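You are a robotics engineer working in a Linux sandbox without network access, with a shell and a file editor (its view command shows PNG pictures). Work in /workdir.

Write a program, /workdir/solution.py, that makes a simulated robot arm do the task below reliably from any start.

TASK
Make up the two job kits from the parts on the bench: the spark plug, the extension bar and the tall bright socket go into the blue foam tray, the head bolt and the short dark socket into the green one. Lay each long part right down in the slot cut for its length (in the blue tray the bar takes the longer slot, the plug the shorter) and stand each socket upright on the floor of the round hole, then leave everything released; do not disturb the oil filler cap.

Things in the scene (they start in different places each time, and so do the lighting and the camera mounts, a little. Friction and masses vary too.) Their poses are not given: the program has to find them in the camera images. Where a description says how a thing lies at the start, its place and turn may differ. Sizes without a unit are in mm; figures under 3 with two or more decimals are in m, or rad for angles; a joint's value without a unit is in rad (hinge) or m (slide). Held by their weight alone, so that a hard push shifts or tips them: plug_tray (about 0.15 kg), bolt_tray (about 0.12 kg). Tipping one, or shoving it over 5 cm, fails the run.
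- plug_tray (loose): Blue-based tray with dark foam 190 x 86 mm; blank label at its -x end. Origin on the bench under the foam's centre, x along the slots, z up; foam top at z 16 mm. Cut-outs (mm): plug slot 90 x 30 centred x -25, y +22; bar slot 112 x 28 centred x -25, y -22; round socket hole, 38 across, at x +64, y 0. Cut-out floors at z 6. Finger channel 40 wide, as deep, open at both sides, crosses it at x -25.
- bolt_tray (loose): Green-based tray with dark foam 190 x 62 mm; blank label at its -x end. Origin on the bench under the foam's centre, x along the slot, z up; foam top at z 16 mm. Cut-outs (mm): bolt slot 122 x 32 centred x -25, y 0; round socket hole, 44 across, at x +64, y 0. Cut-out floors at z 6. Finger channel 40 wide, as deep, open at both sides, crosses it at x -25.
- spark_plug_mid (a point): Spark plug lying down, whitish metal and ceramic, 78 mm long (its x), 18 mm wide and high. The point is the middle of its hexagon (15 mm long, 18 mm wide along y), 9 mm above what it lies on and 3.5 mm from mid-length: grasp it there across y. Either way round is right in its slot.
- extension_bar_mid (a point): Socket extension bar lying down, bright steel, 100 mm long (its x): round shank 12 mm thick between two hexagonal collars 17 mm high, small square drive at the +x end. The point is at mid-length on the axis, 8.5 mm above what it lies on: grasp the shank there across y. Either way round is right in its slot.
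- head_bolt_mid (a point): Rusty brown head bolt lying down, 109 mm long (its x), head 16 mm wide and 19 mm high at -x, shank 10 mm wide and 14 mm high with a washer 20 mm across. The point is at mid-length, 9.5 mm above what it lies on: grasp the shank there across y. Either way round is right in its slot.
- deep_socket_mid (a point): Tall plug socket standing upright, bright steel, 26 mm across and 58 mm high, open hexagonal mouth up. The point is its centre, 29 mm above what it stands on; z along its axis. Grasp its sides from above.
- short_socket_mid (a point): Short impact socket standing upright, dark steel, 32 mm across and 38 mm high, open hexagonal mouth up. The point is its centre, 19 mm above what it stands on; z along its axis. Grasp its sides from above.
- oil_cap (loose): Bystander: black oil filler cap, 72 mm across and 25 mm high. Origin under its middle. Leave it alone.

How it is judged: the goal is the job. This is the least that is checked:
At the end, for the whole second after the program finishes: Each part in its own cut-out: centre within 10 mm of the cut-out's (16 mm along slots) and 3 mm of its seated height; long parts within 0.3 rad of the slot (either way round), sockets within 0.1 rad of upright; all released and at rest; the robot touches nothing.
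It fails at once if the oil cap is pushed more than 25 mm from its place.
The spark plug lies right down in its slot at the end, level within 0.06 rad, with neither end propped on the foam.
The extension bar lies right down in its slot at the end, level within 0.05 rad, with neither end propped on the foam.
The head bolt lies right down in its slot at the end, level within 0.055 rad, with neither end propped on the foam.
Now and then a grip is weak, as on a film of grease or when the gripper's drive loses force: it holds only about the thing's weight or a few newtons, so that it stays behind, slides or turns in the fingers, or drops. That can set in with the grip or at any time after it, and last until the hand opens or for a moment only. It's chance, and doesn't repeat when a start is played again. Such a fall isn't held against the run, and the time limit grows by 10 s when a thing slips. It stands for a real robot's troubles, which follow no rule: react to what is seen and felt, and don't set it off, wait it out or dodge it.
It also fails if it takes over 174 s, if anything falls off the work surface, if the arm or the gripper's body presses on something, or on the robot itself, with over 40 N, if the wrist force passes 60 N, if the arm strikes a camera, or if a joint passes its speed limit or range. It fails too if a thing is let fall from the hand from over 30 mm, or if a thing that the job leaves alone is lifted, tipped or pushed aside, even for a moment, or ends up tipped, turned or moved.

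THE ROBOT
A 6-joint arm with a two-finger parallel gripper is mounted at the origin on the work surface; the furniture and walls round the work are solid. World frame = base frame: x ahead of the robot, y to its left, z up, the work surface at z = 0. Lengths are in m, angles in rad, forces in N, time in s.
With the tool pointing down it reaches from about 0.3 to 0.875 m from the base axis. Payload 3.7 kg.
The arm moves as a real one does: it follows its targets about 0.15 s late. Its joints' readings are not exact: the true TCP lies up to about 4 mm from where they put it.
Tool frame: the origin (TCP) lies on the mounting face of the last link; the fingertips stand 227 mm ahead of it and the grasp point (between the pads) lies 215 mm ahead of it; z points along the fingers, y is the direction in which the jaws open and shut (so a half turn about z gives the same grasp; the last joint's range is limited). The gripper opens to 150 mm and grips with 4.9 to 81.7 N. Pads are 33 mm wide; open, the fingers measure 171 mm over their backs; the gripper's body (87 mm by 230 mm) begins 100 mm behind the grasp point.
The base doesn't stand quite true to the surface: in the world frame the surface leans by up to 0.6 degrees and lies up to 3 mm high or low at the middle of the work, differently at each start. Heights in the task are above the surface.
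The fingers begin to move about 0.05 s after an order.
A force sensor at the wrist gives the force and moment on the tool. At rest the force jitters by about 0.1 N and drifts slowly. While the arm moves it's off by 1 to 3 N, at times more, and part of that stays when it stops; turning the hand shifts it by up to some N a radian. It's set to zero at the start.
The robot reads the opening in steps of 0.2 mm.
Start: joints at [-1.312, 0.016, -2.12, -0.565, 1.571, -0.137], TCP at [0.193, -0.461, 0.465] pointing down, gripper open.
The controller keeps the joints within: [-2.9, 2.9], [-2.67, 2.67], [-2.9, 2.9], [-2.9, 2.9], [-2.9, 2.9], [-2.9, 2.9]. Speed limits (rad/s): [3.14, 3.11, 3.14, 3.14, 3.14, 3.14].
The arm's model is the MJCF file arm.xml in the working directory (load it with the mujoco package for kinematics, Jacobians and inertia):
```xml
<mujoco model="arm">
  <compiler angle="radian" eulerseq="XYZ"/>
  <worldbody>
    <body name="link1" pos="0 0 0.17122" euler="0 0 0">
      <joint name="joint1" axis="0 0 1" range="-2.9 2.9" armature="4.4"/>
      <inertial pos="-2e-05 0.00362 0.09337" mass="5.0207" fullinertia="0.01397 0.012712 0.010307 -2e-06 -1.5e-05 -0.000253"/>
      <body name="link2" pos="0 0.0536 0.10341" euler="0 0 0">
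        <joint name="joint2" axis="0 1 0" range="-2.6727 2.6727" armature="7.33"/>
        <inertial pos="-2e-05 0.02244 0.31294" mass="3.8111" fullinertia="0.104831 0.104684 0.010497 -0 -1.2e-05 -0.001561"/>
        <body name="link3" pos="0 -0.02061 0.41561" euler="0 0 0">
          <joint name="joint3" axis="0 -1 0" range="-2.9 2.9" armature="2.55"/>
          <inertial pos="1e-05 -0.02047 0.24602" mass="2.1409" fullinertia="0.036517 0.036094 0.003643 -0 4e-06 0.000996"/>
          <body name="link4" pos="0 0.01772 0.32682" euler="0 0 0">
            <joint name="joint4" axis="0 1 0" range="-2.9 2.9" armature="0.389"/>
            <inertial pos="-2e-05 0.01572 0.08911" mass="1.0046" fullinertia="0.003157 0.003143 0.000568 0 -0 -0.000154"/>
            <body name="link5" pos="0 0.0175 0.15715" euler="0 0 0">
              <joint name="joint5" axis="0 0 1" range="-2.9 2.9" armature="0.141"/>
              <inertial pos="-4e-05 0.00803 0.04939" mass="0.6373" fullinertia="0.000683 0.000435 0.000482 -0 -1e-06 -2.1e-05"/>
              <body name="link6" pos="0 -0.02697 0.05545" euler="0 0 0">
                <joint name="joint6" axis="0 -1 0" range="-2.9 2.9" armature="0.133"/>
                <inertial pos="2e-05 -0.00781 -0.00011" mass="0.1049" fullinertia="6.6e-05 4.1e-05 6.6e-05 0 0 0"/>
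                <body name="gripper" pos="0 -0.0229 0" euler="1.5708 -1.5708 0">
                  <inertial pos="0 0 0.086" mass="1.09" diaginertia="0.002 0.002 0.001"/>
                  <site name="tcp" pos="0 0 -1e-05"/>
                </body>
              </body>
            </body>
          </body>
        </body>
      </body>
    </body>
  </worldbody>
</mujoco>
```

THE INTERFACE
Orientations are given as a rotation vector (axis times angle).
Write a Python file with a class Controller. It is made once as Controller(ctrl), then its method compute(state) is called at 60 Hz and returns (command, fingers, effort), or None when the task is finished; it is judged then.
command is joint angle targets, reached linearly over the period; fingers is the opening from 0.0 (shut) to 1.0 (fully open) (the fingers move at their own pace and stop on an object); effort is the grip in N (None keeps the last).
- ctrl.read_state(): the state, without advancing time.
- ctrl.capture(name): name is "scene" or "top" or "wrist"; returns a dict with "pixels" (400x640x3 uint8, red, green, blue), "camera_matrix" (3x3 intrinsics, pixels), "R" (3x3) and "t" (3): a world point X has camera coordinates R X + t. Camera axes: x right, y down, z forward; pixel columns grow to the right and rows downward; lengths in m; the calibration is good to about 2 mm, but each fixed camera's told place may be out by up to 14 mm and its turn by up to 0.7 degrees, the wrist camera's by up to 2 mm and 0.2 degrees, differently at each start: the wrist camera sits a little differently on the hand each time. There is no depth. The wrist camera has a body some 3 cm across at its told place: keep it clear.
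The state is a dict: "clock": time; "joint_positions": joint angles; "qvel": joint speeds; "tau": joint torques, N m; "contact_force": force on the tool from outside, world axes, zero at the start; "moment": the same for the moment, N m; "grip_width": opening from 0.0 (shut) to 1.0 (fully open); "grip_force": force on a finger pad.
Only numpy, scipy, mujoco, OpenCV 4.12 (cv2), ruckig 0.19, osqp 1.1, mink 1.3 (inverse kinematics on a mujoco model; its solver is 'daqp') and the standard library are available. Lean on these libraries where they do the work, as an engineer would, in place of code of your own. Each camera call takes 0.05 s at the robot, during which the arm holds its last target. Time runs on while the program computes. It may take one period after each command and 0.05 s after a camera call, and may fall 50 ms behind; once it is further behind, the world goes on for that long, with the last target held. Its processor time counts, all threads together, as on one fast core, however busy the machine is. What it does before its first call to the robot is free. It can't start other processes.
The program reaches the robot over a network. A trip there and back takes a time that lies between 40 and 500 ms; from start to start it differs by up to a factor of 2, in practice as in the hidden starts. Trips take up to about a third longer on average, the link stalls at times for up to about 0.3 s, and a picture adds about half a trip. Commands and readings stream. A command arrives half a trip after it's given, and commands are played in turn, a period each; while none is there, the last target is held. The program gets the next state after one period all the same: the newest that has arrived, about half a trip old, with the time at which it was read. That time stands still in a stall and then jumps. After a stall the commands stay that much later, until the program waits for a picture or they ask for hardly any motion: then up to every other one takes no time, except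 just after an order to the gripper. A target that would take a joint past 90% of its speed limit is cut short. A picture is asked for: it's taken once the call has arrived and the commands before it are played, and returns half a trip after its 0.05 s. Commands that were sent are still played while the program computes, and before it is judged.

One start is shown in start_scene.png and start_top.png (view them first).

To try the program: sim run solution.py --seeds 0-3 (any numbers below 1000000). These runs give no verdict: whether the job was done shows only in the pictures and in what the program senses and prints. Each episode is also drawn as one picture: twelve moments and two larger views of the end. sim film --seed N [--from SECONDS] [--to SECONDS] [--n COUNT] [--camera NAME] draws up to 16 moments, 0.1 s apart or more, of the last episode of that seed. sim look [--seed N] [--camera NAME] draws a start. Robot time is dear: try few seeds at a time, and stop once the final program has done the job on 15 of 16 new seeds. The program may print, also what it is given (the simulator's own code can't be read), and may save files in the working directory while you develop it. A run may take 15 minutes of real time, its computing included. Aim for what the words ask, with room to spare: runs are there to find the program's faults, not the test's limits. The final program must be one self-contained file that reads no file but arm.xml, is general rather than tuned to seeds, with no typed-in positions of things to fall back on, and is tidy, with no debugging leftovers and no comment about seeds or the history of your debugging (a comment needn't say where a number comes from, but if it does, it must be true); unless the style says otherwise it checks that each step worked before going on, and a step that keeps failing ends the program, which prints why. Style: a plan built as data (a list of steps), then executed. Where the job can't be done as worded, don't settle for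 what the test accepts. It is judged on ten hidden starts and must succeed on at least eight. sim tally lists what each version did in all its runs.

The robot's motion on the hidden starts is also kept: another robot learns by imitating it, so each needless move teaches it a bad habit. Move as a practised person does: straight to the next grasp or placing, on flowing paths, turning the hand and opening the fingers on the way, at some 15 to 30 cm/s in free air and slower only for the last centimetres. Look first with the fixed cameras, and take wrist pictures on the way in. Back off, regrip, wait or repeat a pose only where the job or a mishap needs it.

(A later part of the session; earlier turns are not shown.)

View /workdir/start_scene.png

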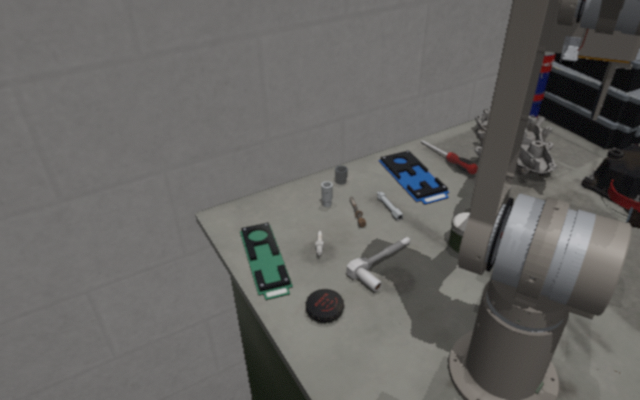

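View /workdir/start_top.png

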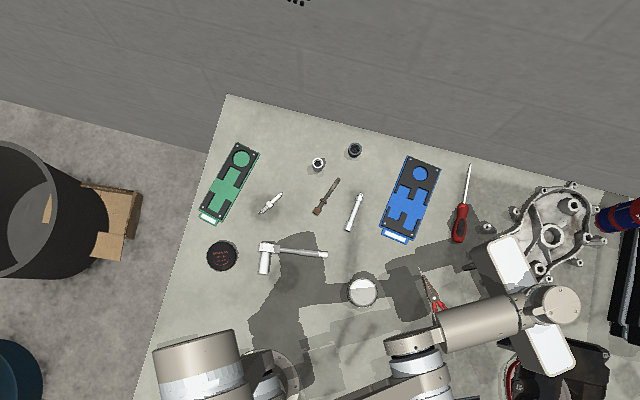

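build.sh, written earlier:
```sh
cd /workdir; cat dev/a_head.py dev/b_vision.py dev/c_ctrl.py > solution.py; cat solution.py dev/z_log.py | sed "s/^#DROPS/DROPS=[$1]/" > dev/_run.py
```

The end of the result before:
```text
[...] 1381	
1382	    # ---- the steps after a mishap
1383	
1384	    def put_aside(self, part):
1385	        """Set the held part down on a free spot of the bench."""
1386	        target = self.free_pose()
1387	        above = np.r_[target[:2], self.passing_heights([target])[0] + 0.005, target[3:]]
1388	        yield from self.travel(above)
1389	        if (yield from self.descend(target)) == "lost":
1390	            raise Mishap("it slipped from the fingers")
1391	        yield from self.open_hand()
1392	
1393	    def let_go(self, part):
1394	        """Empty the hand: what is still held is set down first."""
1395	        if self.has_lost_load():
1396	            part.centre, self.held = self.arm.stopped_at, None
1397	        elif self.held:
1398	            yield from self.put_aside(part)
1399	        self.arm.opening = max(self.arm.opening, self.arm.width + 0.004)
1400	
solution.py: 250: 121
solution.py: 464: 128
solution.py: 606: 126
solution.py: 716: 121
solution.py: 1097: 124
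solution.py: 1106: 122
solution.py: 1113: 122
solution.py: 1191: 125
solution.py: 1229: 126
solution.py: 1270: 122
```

```bash
cd /workdir && sh dev/build.sh && wc -l solution.py && cat dev/a_head.py dev/b_vision.py | head -c 29000
```

```bash
cd /workdir && cat dev/a_head.py dev/b_vision.py | tail -c +29001
```

```bash
cd /workdir && head -c 29000 dev/c_ctrl.py
```

```bash
cd /workdir && tail -c +29001 dev/c_ctrl.py; cat dev/z_log.py dev/build.sh; sim tally
```

```text
1464 solution.py
"""Make up two job kits: lay three long parts in their slots and stand two sockets in their holes.

The top camera finds the trays, the parts and the wall behind the bench. The job is then built as a
list of steps and executed. The wrist camera refines each part and tray on the way in, and every step
checks its own result; a mishap puts steps that find the part again at the head of the plan.
Units are m, rad, N and s; shape tables are in mm.
"""
import itertools
from dataclasses import dataclass, field, replace

import cv2
import mink
import mujoco
import numpy as np
import ruckig
from scipy.optimize import least_squares
from scipy.spatial.transform import Rotation

cv2.setNumThreads(1)

MM = 0.001
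PERIOD = 1 / 60
UP = np.array([0.0, 0.0, 1.0])

# The hand, measured from the grasp point in tool axes.
GRASP_POINT = 0.215
FINGER_TIP = 0.012
FINGER_THICKNESS = 0.0105
PAD_HALF_WIDTH = 0.0165
FULL_OPENING = 0.150
BODY_HALF_DEPTH, BODY_HALF_LENGTH, BODY_START = 0.0435, 0.115, -0.100
CAMERA_RADIUS = 0.02
JOINT6_BACK, JOINT4_BACK = 0.238, 0.213  # from the grasp point to joint 6, and from there to joint 4

# How the hand and the trays appear to the wrist camera.
PAD_EDGE_BACK, PAD_EDGE_HALF_WIDTH, PAD_EDGE_TIP = 0.0012, 0.0158, 0.012  # the dark face of a pad
HIDDEN_FROM_ROW = 283   # the hand's body fills the picture below this row
DIRECTIONS = 16         # into which edge normals are sorted
EDGE_BLEED = 0.45       # pixels by which a tray's colour spreads over the dark foam

# How the arm works.
GRIP_FORCE = 14.0
FREE_SPEED, NEAR_SPEED = 0.27, 0.05
ACCELERATION, JERK = 0.9, 6.0
SLOW_ZONE = 0.017       # the last stretch of a descent
TIP_CLEARANCE = 0.003   # under the fingertips at a grasp
PASS_CLEARANCE = 0.018  # over whatever is passed on the way
WALL_CLEARANCE = 0.018
MOST_LEAN = 0.42        # away from the wall
WRIST_HEIGHT = 0.16     # the least height of joint 4, which passes over the clutter
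EMPTY_WIDTH = 0.004     # fingers closer than this hold nothing
TOUCH_FORCE, COLLISION_FORCE = 8.0, 22.0
GOOD_MATCH = 0.3
RETRIES_PER_PART = 7

# The trays.
FLOOR, FOAM_TOP = 0.006, 0.016
TRAY_HALF_LENGTH, TRAY_RIM = 0.095, 0.003
CHANNEL_X, CHANNEL_HALF_WIDTH = -0.025, 0.020
HOLE_X = 0.064


class Failure(Exception):
    """The job cannot go on."""


class Mishap(Exception):
    """A step did not work; the part has to be found and fetched again."""


def heading(yaw):
    return np.array([np.cos(yaw), np.sin(yaw), 0.0])


def turn(yaw):
    c, s = np.cos(yaw), np.sin(yaw)
    return np.array([[c, -s, 0.0], [s, c, 0.0], [0.0, 0.0, 1.0]])


def wrap(angle, period=2 * np.pi):
    return (angle + period / 2) % period - period / 2


def unit(v):
    return v / np.maximum(np.linalg.norm(v, axis=-1, keepdims=True), 1e-12)


def ring(count):
    angles = np.arange(count) * 2 * np.pi / count
    return np.c_[np.cos(angles), np.sin(angles), np.zeros(count)]


def box(xs, ys, zs):
    return np.array(list(itertools.product(xs, ys, zs)))


def gap(discs, others):
    """The least distance between two sets of discs, each a row that begins with x, y and radius."""
    distances = np.linalg.norm(discs[:, None, :2] - others[:, :2], axis=2)
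    return np.min(distances - discs[:, 2:3] - others[:, 2], initial=1.0)


# ---------------------------------------------------------------------------------------- the things

@dataclass(eq=False)
class Tray:
    name: str
    channel: int            # the colour channel in which its base outshines red
    half_width: float
    slots: tuple            # (y, half length, half width) of each slot
    hole_radius: float
    origin: np.ndarray = None
    yaw: float = 0.0
    heights: list = field(default_factory=list)  # (x, y, bench height, standard error) from wrist pictures

    def to_world(self, points):
        return np.asarray(points) @ turn(self.yaw).T + self.origin

    def to_local(self, points):
        return (np.asarray(points) - self.origin) @ turn(self.yaw)

    def is_cut_out(self, points):
        x, y = points[..., 0], points[..., 1]
        cut = (abs(x - CHANNEL_X) < CHANNEL_HALF_WIDTH) | (np.hypot(x - HOLE_X, y) < self.hole_radius)
        for centre, half_length, half_width in self.slots:
            cut |= (abs(x - CHANNEL_X) < half_length) & (abs(y - centre) < half_width)
        return cut

    def height_at(self, points):
        """Height of the tray above the bench at world points; zero beside it."""
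        local = self.to_local(points)
        x, y = local[..., 0], abs(local[..., 1])
        base = (x > -TRAY_HALF_LENGTH - 0.02) & (x < TRAY_HALF_LENGTH + TRAY_RIM) & (y < self.half_width + TRAY_RIM)
        foam = (abs(x) < TRAY_HALF_LENGTH) & (y < self.half_width) & ~self.is_cut_out(local)
        return np.where(foam, FOAM_TOP, np.where(base, FLOOR, 0.0))

    def cut_edges(self):
        """Points on the walls of the cut-outs, and their normals into the foam, in tray axes."""
        normals = [ring(32)]
        points = [ring(32) * self.hole_radius + [HOLE_X, 0, 0]]
        for centre, half_length, half_width in (*self.slots, (0.0, CHANNEL_HALF_WIDTH, self.half_width)):
            half = (half_length, half_width)
            for axis, side in itertools.product((0, 1), (-1, 1)):
                along = np.arange(0.003 - half[1 - axis], half[1 - axis] - 0.0025, 0.003)
                normal = side * np.eye(3)[axis]
                points.append(normal * half[axis] + np.outer(along, np.eye(3)[1 - axis]) + [CHANNEL_X, centre, 0])
                normals.append(np.tile(normal, (len(along), 1)))
        points, normals = np.vstack(points), np.vstack(normals)
        keep = abs(points[:, 1]) < self.half_width - 0.002
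        for slide in (-0.002, 0.002):
            keep &= ~self.is_cut_out(points + 0.001 * normals + slide * np.cross(normals, UP))
        return points[keep], normals[keep]


@dataclass(eq=False)
class Part:
    name: str
    tray: Tray
    seat: tuple             # centre of its cut-out in tray axes
    play: tuple             # how far it can lie from there, along and across the tray
    profile: tuple          # (from, to, radius) of each round section along its axis, mm
    rest: float             # height of its centre above what it lies or stands on
    width: float            # between the pads
    bright: bool            # brighter than the bench
    mouth: float = 0.0      # radius of a socket's mouth; zero for a long part
    grip_shift: float = 0.0  # from its centre along its axis to where it is gripped
    centre: np.ndarray = None
    axis: np.ndarray = field(default_factory=UP.copy)
    disturbed: bool = False  # no longer where it was at the start
    seated: bool = False
    retries: int = 0
    failed_grasps: list = field(default_factory=list)

    @property
    def is_socket(self):
        return self.mouth > 0

    @property
    def stands(self):
        return self.is_socket and self.axis[2] > 0.7

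    @property
    def half_length(self):
        return self.profile[-1][1] * MM

    @property
    def radius(self):
        return max(section[2] for section in self.profile) * MM

    @property
    def lying_height(self):
        return self.radius if self.is_socket else self.rest

    def width_near(self, along):
        """Its width between pads whose middle is this far along its axis."""
        covered = [radius for start, end, radius in self.profile
                   if start * MM < along + PAD_HALF_WIDTH + MM and end * MM > along - PAD_HALF_WIDTH - MM]
        return 2 * max(covered) * MM

    def is_in_cut_out(self):
        if self.is_socket:
            astray = np.linalg.norm(self.tray.to_local(self.centre)[:2] - self.seat)
            return self.stands and astray < self.play[0] + 0.002
        along, across = abs(self.tray.to_local(self.centre + np.outer([0, -1, 1], self.axis) * self.half_length)[:, :2]
                            - self.seat).T
        return along[0] < self.play[0] + 0.001 and across[0] < self.play[1] + 0.002 and across.max() < 0.013

    def sections(self, centre, axis):
        """The two end circles of each section, as world points."""
        side = unit(np.cross(axis, UP if abs(axis[2]) < 0.9 else [1.0, 0.0, 0.0]))
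        circle = ring(24) @ np.array([side, np.cross(axis, side), axis])
        return [np.vstack([centre + MM * (end * axis + radius * circle) for end in ends])
                for *ends, radius in self.profile]

    def discs(self):
        """Rows of (x, y, radius, top) that cover the part from above."""
        if self.stands:
            return np.array([[*self.centre[:2], self.radius, self.centre[2] + self.half_length]])
        rows = []
        for start, end, radius in self.profile:
            for along in np.linspace(start, end, int((end - start) / 6) + 2):
                x, y, z = self.centre + along * MM * self.axis
                rows.append([x, y, radius * MM, z + radius * MM])
        return np.array(rows)


def make_things():
    blue = Tray("blue tray", 2, 0.043, ((0.022, 0.045, 0.015), (-0.022, 0.056, 0.014)), 0.019)
    green = Tray("green tray", 1, 0.031, ((0.0, 0.061, 0.016),), 0.022)
    parts = [
        Part("tall socket", blue, (HOLE_X, 0.0), (0.007, 0.007),
             ((-29, -17, 11), (-17, -12.5, 9.5), (-12.5, 29, 13)), 0.029, 0.026, True, mouth=0.009),
        Part("short socket", green, (HOLE_X, 0.0), (0.007, 0.007),
             ((-19, -10.5, 13.5), (-10.5, -6, 12.3), (-6, 19, 16)), 0.019, 0.032, False, mouth=0.0115),
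        Part("spark plug", blue, (CHANNEL_X, 0.022), (0.006, 0.006),
             ((-39, -32, 4), (-32, -11, 5.8), (-11, 3, 8.7), (3, 31, 5.3), (31, 39, 3.7)), 0.009, 0.018, True),
        Part("extension bar", blue, (CHANNEL_X, -0.022), (0.006, 0.005),
             ((-50, -26, 9.5), (-26, 31, 6), (31, 41, 9.5), (41, 50, 5)), 0.0085, 0.012, True),
        # The bolt is gripped a little towards its tip, to keep the pads off its washer.
        Part("head bolt", green, (CHANNEL_X, 0.0), (0.0065, 0.006),
             ((-54.5, -39.5, 9), (-39.5, -18.5, 5), (-18.5, -16, 10.5), (-16, 54.5, 4.8)), 0.0095, 0.010, False,
             grip_shift=0.003),
    ]
    return [blue, green], parts


# -------------------------------------------------------------------------------------------- vision

class View:
    """A picture with its camera, and for each pixel how far it is to be trusted: not at all where something hides it."""

    def __init__(self, picture, correction=0.0, unseen_worth=0.25):
        self.pixels = picture["pixels"].astype(np.float32)
        self.K, self.R, self.t = picture["camera_matrix"], picture["R"], picture["t"] + correction
        self.eye = -self.R.T @ self.t
        self.unseen_worth = unseen_worth  # the score of an outline's point that is out of sight
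        self.clear = np.ones(self.pixels.shape[:2], np.float32)

    def project(self, points):
        image = (points @ self.R.T + self.t) @ self.K.T
        return image[..., :2] / np.maximum(image[..., 2:], 0.02)

    def onto_level(self, points, z):
        """Where the lines of sight through world points meet the level z."""
        rays = points - self.eye
        return self.eye + rays * (z - self.eye[2]) / rays[..., 2:]

    def hide(self, points, trust=0.0):
        mask = np.zeros(self.clear.shape, np.uint8)
        hull = cv2.convexHull(self.project(points).round().astype(np.int32))
        cv2.fillConvexPoly(mask, hull, 1)
        cv2.polylines(mask, [hull], True, 1, 5)
        np.minimum(self.clear, trust, out=self.clear, where=mask > 0)

    def distrust_edges_of(self, tray):
        """Play down a tray's own edges, so that a strip of its foam does not pass for a part."""
        mask = np.zeros(self.clear.shape, np.uint8)
        for z, rim in ((0.0, TRAY_RIM), (FLOOR, TRAY_RIM), (FLOOR, 0.0), (FOAM_TOP, 0.0)):
            x, y = TRAY_HALF_LENGTH + rim, tray.half_width + rim
            corners = tray.to_world([(x, y, z), (x, -y, z), (-x, -y, z), (-x, y, z)])
            cv2.polylines(mask, [self.project(corners).round().astype(np.int32)], True, 1, 2)
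        for z in (FLOOR, FOAM_TOP):
            for pixel in self.project(tray.to_world(tray.cut_edges()[0] + z * UP)).round().astype(int).tolist():
                cv2.circle(mask, pixel, 2, 1, -1)
        np.minimum(self.clear, 0.5, out=self.clear, where=mask > 0)

    def sees(self, points):
        return sample(self.clear, self.project(points)) > 0.25

    def rectify(self, centre, cells, step):
        """The picture and its mask on the level of centre: columns along x, rows along y."""
        corner = centre - step * np.array([*cells, 0])
        H = self.K @ np.c_[self.R[:, :2] * step, self.R @ corner + self.t]
        size = tuple(2 * int(n) + 1 for n in cells)
        flags = cv2.INTER_LINEAR | cv2.WARP_INVERSE_MAP
        return (cv2.warpPerspective(self.pixels, H, size, flags=flags, borderMode=cv2.BORDER_REPLICATE),
                cv2.warpPerspective(self.clear, H, size, flags=flags))

    def pixel_size(self, point):
        return np.linalg.norm(point - self.eye) / self.K[0, 0]

    def image_normals(self, points, normals, tangents):
        at = self.project(points)
        across = unit(self.project(points + 1e-4 * tangents) - at)[:, ::-1] * [1, -1]
        return across * np.sign(np.sum(across * (self.project(points + 1e-4 * normals) - at), axis=1))[:, None]


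def sample(image, at):
    grid = at.astype(np.float32).reshape(len(at), -1, 2)
    return cv2.remap(image, grid, None, cv2.INTER_LINEAR).reshape(at.shape[:-1] + image.shape[2:])


def steepest_rise(image, at, normals, reach):
    """The pixel within reach of each point, along its normal, where the image rises most; and the rise."""
    offsets = np.arange(-reach, reach + 0.01, 0.125)
    line = at[:, None] + offsets[:, None] * normals[:, None]
    rise = sum(sample(image, line + d * normals[:, None]) - sample(image, line - d * normals[:, None])
               for d in (0.5, 1.0)) / 2
    return at + offsets[rise.argmax(axis=1), None] * normals, rise.max(axis=1)


def colour_layers(pixels):
    """Brightness, redness and greenness on a log scale. Shadows leave the last two all but alone."""
    red, green, blue = np.moveaxis(np.log(pixels + 12), -1, 0)
    return green, red - blue, green - (red + blue) / 2


def tray_colour(pixels, tray):
    """How much of the tray's colour each pixel has: in grey levels, and as a share that shadows leave alone."""
    excess = pixels[..., tray.channel] - np.maximum(pixels[..., 0], pixels[..., 3 - tray.channel] - 10)
    return excess, np.clip(excess / (pixels[..., tray.channel] + 25), 0, 0.25)


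@dataclass
class Match:
    score: float
    centre: np.ndarray
    yaw: float


def peaks(scores, yaws, centre, step, count):
    """The highest separate peaks of a map of scores that is laid out round centre, best first."""
    found = []
    for _ in range(count):
        _, score, _, (x, y) = cv2.minMaxLoc(scores)
        shift = np.array([x - scores.shape[1] // 2, y - scores.shape[0] // 2, 0]) * step
        found.append(Match(score, centre + shift, yaws[y, x]))
        cv2.circle(scores, (x, y), int(0.025 / step), 0, -1)
    return found


def edge_responses(layers, pixel, contrary):
    """For each of DIRECTIONS normals, how much of an edge lies across it at each cell, from 0 to 1.

    pixel is a pixel's size in cells; contrary is the worth of an edge at which the first layer falls."""
    layers = [cv2.GaussianBlur(layer, (0, 0), 0.6 * pixel) for layer in layers]
    gx, gy = ([cv2.Sobel(layer, -1, *order, scale=pixel / 8) for layer in layers] for order in ((1, 0), (0, 1)))
    strength = np.sqrt(sum(g * g for g in gx + gy)) + 1e-6
    weight = strength / (cv2.dilate(strength, np.ones((2 * round(1.5 * pixel) + 1,) * 2, np.uint8)) + 0.025)
    rising, falling = [], []
    for c, s, _ in ring(DIRECTIONS)[:DIRECTIONS // 2].astype(np.float32):
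        slopes = [(c * x + s * y) / strength for x, y in zip(gx, gy)]
        response = weight * sum(slope * slope for slope in slopes) ** 2
        rising.append(np.where(slopes[0] > 0, response, contrary * response))
        falling.append((1 + contrary) * response - rising[-1])
    return np.array(rising + falling)


def tray_edges(tray):
    """The cue for a tray: its colour against the foam."""
    return lambda pixels, pixel: edge_responses([3 * tray_colour(pixels, tray)[1]], pixel, 0.0)


def rim_edges(pixels, pixel):
    """The cue for a socket in the top picture: strictly by brightness, which tells the two apart."""
    brightness, redness, _ = colour_layers(pixels)
    return edge_responses([brightness, 3 * redness], pixel, 0.0)


def part_edges(part, axis):
    """The cue for a part: hue, and brightness, which shows a standing socket's mouth.

    As a rule a part is less green than the bench and the trays' floors."""
    share = 0.25 if part.is_socket and axis[2] > 0.7 else 0.62

    def cue(pixels, pixel):
        brightness, redness, greenness = colour_layers(pixels)
        hue = edge_responses([(-16 if part.bright else 16) * greenness, 6 * redness], pixel, 0.5)
        return share * hue + (1 - share) * edge_responses([brightness], pixel, 0.7)

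    return cue


class EdgeMap:
    """Oriented edges of a view on one level, in which outlines are sought by shifting and turning them."""

    def __init__(self, view, cue, centre, reach, size, step):
        """reach: how far to search in x and y; size: the outline's radius; step: a cell's size."""
        self.centre, self.step = centre, step
        self.reach = np.ceil(np.broadcast_to(reach, 2) / step).astype(int)
        self.margin = int(size / step) + 3
        pixels, clear = view.rectify(centre, self.reach + self.margin, step)
        self.responses = cue(pixels, max(view.pixel_size(centre) / step, 1.0))
        self.responses *= clear
        self.responses += view.unseen_worth * (1 - clear)

    def search(self, points, normals, yaws):
        """Best score and yaw at each shift of an outline whose normals point to the brighter side."""
        width, height = 2 * self.reach + 1
        scores = np.zeros((len(yaws), height, width), np.float32)
        for score, yaw in zip(scores, yaws):
            cells = np.round(points @ turn(yaw).T / self.step).astype(int)[:, :2] + self.margin
            bins = np.round((np.arctan2(normals[:, 1], normals[:, 0]) + yaw) * DIRECTIONS / (2 * np.pi))
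            for (x, y), direction in zip(cells.tolist(), (bins.astype(int) % DIRECTIONS).tolist()):
                score += self.responses[direction, y:y + height, x:x + width]
        return scores.max(axis=0) / len(points), np.asarray(yaws)[scores.argmax(axis=0)]

    def matches(self, points, normals, yaws, count=1):
        """The best separate matches of an outline, best first."""
        scores, best_yaws = self.search(points, normals, yaws)
        return peaks(scores, best_yaws, self.centre, self.step, count)


def outline(view, part, centre, axis, spacing, key=None):
    """The part's outline in the view, laid on the level of a key point: a standing socket's rim, else its centre.

    Returns the key point, points from it, and normals towards the brighter side."""
    stands = part.is_socket and axis[2] > 0.7
    rim = centre + part.half_length * axis * stands
    key = rim if key is None else key
    cell, half = 0.0004, 220
    canvas = np.zeros((2 * half, 2 * half), np.uint8)
    for section in part.sections(centre, axis):
        flat = (view.onto_level(section, key[2]) - key)[:, :2] / cell + half
        cv2.fillConvexPoly(canvas, cv2.convexHull(flat.round().astype(np.int32)), 1)
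    contour = max(cv2.findContours(canvas, cv2.RETR_EXTERNAL, cv2.CHAIN_APPROX_NONE)[0], key=len)[:, 0]
    contour = np.c_[contour - half, np.zeros(len(contour))] * cell
    inward = unit(np.cross(np.roll(contour, -4, axis=0) - np.roll(contour, 4, axis=0), UP))
    every = max(int(spacing / cell), 1)
    points, normals = contour[::every], inward[::every] * (1 if part.bright else -1)
    if stands:
        circle = ring(int(2 * np.pi * part.radius / spacing))
        tilted = circle - np.outer(circle @ axis, axis)
        outer, inner = (view.onto_level(rim + tilted * radius, key[2]) - key for radius in (part.radius, part.mouth))
        before_wall = np.linalg.norm(contour[:, None] - outer, axis=2).min(axis=0) > 0.002
        points = np.vstack([points, outer[before_wall], inner])
        normals = np.vstack([normals, -circle[before_wall], circle])
    return key, points, normals


def seek_part(view, cue, part, centre, axis, reach, yaws, step, count=1):
    """Matches of a part near a guessed pose; their yaws are turns from the guess."""
    key, points, normals = outline(view, part, centre, axis, 2.5 * step)
    edges = EdgeMap(view, cue, key, reach, np.linalg.norm(points, axis=1).max(), step)
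    found = edges.matches(points, normals, yaws, count)
    for match in found:
        match.centre += centre - key
    return found


def refine_part(view, part, centre, axis, reach, swing):
    """Score, centre and axis of a part within reach and swing of a guess, from a wrist picture."""
    for reach, swing, step, yaw_step in ((reach, swing, 0.0012, 0.05), (0.0025, 0.04, 0.0005, 0.02)):
        yaws = [0.0] if part.is_socket and axis[2] > 0.7 else np.linspace(-swing, swing, 2 * int(np.ceil(swing / yaw_step)) + 1)
        match, = seek_part(view, part_edges(part, axis), part, centre, axis, reach, yaws, step)
        centre, axis = match.centre, turn(match.yaw) @ axis
    return match.score, centre, axis


def rate_poses(view, part, poses):
    """How well the view bears out each (centre, axis) of a part, give or take a millimetre."""
    key, _, _ = outline(view, part, *poses[0], 0.01)
    edges = EdgeMap(view, part_edges(part, poses[0][1]), key, 0.0008, part.half_length + 0.045, 0.0008)
    return [edges.search(*outline(view, part, *pose, 0.0015, key)[1:], [0.0])[0].max() for pose in poses]


def has_its_colour(view, part, centre, axis, bench_redness):
    """The share of a part's length that has the part's own colour, not that of the bench, a tray or a tool."""
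    stands = part.is_socket and axis[2] > 0.7
    if stands:
        spine = centre + part.half_length * axis + ring(15) * (part.radius + part.mouth) / 2
        across = ring(15) * 0.006
    else:
        spine = centre + np.outer(np.linspace(-0.9, 0.9, 15) * part.half_length, axis)
        across = (part.radius + 0.003) * unit(np.cross(axis, UP))
    middle, left, right = (np.log(sample(view.pixels, view.project(spine + side * across)) + 12) for side in (0, 1, -1))
    redness = middle[:, 0] - middle[:, 2] - bench_redness
    if part.bright:
        fits = (abs(redness + 0.04) < 0.09) & (middle[:, 1] > np.maximum(left[:, 1], right[:, 1]) - 0.3)
    else:
        fits = abs(redness + 0.16) < 0.13 if part.is_socket else abs(redness - 0.3) < 0.28
    unlike = np.minimum(abs(middle - left).max(axis=1), abs(middle - right).max(axis=1)) > 0.03
    return np.mean(fits & (unlike | stands) & view.sees(spine))


def seek_tray(view, tray, centre, reach, yaws, step):
    points, normals = tray.cut_edges()
    edges = EdgeMap(view, tray_edges(tray), centre + UP * 0.01, reach, TRAY_HALF_LENGTH, step)
    match, = edges.matches(points[::2], -normals[::2], yaws)
    match.centre -= UP * 0.01
    return match


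def fit_tray(view, tray, origin, yaw):
    """Fit a tray's place, yaw and height to the edges of its cut-outs, starting from a close guess.

    Returns the origin, the yaw, the number of edge points that agree, and the height's standard error."""
    points, normals = tray.cut_edges()
    excess, share = tray_colour(view.pixels, tray)
    # A wall that faces the camera meets the coloured floor at its foot; any other hides it with its top.
    facing = np.sum(normals * ((view.eye - origin) @ turn(yaw) - points), axis=1) < 0
    points[:, 2] = np.where(facing, FLOOR, FOAM_TOP)
    fitted = start = np.r_[origin, yaw, EDGE_BLEED]
    doubt = np.array([0.02, 0.02, 0.02, 0.2, 0.5])

    def placed(values):
        return points @ turn(values[3]).T + values[:3]

    for reach in (5, 2.5):
        world, outward = placed(fitted), normals @ turn(fitted[3]).T
        inward = view.image_normals(world, -outward, np.cross(outward, UP))
        rough, contrast = steepest_rise(share, view.project(world), inward, reach)
        edge, _ = steepest_rise(excess, rough, inward, 1.5)
        valid = (contrast > 0.04) & view.sees(world)

        def misfit(values):
            pixels = np.sum((view.project(placed(values)) - edge) * inward, axis=1) - values[4]
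            return np.r_[pixels[valid], 0.5 * (values - start) / doubt]

        fit = least_squares(misfit, fitted, loss="cauchy", f_scale=0.6, x_scale=doubt, max_nfev=12)
        fitted = fit.x
    agreeing = int(np.sum(abs(fit.fun[:-len(start)]) < 1.0))
    return fitted[:3], fitted[3], agreeing, 0.5 * np.sqrt(np.linalg.pinv(fit.jac.T @ fit.jac)[2, 2])


def calibrate_wrist(picture, grasp_point, rotation, opening):
    """The shift of the wrist camera, in its own axes, that lays the model of the open pads on their image."""
    view = View(picture)
    grey = view.pixels.mean(axis=2)
    lengthwise, crosswise = np.linspace(-0.022, 0.006, 12), np.linspace(-0.013, 0.013, 12)
    points, normals = [], []
    for y in (-opening / 2 - PAD_EDGE_BACK, opening / 2 + PAD_EDGE_BACK):
        for side in (-1, 1):
            points += [(side * PAD_EDGE_HALF_WIDTH, y, z) for z in lengthwise]
            normals += [(side, 0, 0)] * len(lengthwise)
        points += [(x, y, PAD_EDGE_TIP) for x in crosswise]
        normals += [(0, 0, 1)] * len(crosswise)
    points, normals = np.array(points) @ rotation.T + grasp_point, np.array(normals) @ rotation.T
    outward = view.image_normals(points, normals, np.cross(normals, rotation[:, 1]))
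    shift = np.zeros(3)
    for reach in (6, 2.5):
        edge, _ = steepest_rise(grey, view.project(points + shift), outward, reach)
        shift = least_squares(
            lambda s: np.r_[np.sum((view.project(points + s) - edge) * outward, axis=1), s / 0.002],
            shift, loss="cauchy", f_scale=0.5, x_scale=MM).x
    return view.R @ shift if np.abs(shift).max() < 0.004 else np.zeros(3)


def survey_trays(view, trays):
    """Find both trays in the top picture, anywhere ahead of the robot."""
    centre, step = np.array([0.5, 0.0, FLOOR]), 0.003
    cells = np.array([120, 200])
    pixels, _ = view.rectify(centre, cells, step)
    for tray in trays:
        mask = (tray_colour(pixels, tray)[1] > 0.1).astype(np.uint8)
        count, _, stats, middles = cv2.connectedComponentsWithStats(
            cv2.morphologyEx(mask, cv2.MORPH_CLOSE, np.ones((7, 7), np.uint8)))
        blobs = [i for i in range(1, count) if stats[i, cv2.CC_STAT_AREA] * step ** 2 > 0.003]
        found = [seek_tray(view, tray, np.r_[centre[:2] + (middles[i] - cells) * step, 0.0], 0.04,
                           np.arange(-np.pi, np.pi, 0.06), 0.002) for i in blobs]
        best = max(found, key=lambda match: match.score, default=None)
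        if best is None or best.score < 0.3:
            raise Failure(f"the {tray.name} is not to be seen")
        tray.origin, tray.yaw = best.centre, best.yaw


def survey_wall(view, trays):
    """Normal and distance of the wall: the long straight step in hue beyond the trays."""
    middle = np.mean([tray.origin for tray in trays], axis=0)
    ahead = np.arctan2(middle[1], middle[0])
    _, redness, greenness = colour_layers(cv2.GaussianBlur(view.pixels, (0, 0), 0.7))
    hue = redness + 3 * greenness
    depths, widths = np.arange(0.08, 0.4, 0.002), np.linspace(-0.15, 0.3, 40)
    best = (-np.inf,)
    for yaw in ahead + np.arange(-0.5, 0.5, 0.01):
        grid = middle + depths[:, None, None] * heading(yaw) + widths[:, None] * heading(yaw - np.pi / 2)
        levels = sample(hue, view.project(grid))
        steps = np.clip(levels[:-4] - levels[4:], -0.08, 0.08).mean(axis=1)
        best = max(best, (steps.max(), yaw, depths[steps.argmax() + 2]))
    _, yaw, depth = best
    return heading(yaw), middle @ heading(yaw) + depth


def seek_streak(view, part, centre, reach, count):
    """Matches of a streak of the part's colour that is as long as the part and no longer.

    In the top picture a long part shows too little outline to be told from a tool's handle by that alone."""
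    step = 0.002
    cells = np.ceil((reach + part.half_length + 0.02) / step).astype(int)
    pixels, clear = view.rectify(centre, cells, step)
    brightness, redness, greenness = (cv2.GaussianBlur(layer, (0, 0), 1.2) for layer in colour_layers(pixels))
    if part.bright:
        steeliness = -(redness + 2 * greenness)
        cues = [(0.65, steeliness / 0.03), (0.35, brightness / 0.12)]
        smooth = cv2.GaussianBlur(steeliness, (0, 0), 1.2)
        _, labels, stats, _ = cv2.connectedComponentsWithStats(np.uint8((smooth > np.median(smooth) + 0.025) & (clear > 0.9)))
        too_big = np.hypot(stats[:, cv2.CC_STAT_WIDTH], stats[:, cv2.CC_STAT_HEIGHT]) * step > 0.
```

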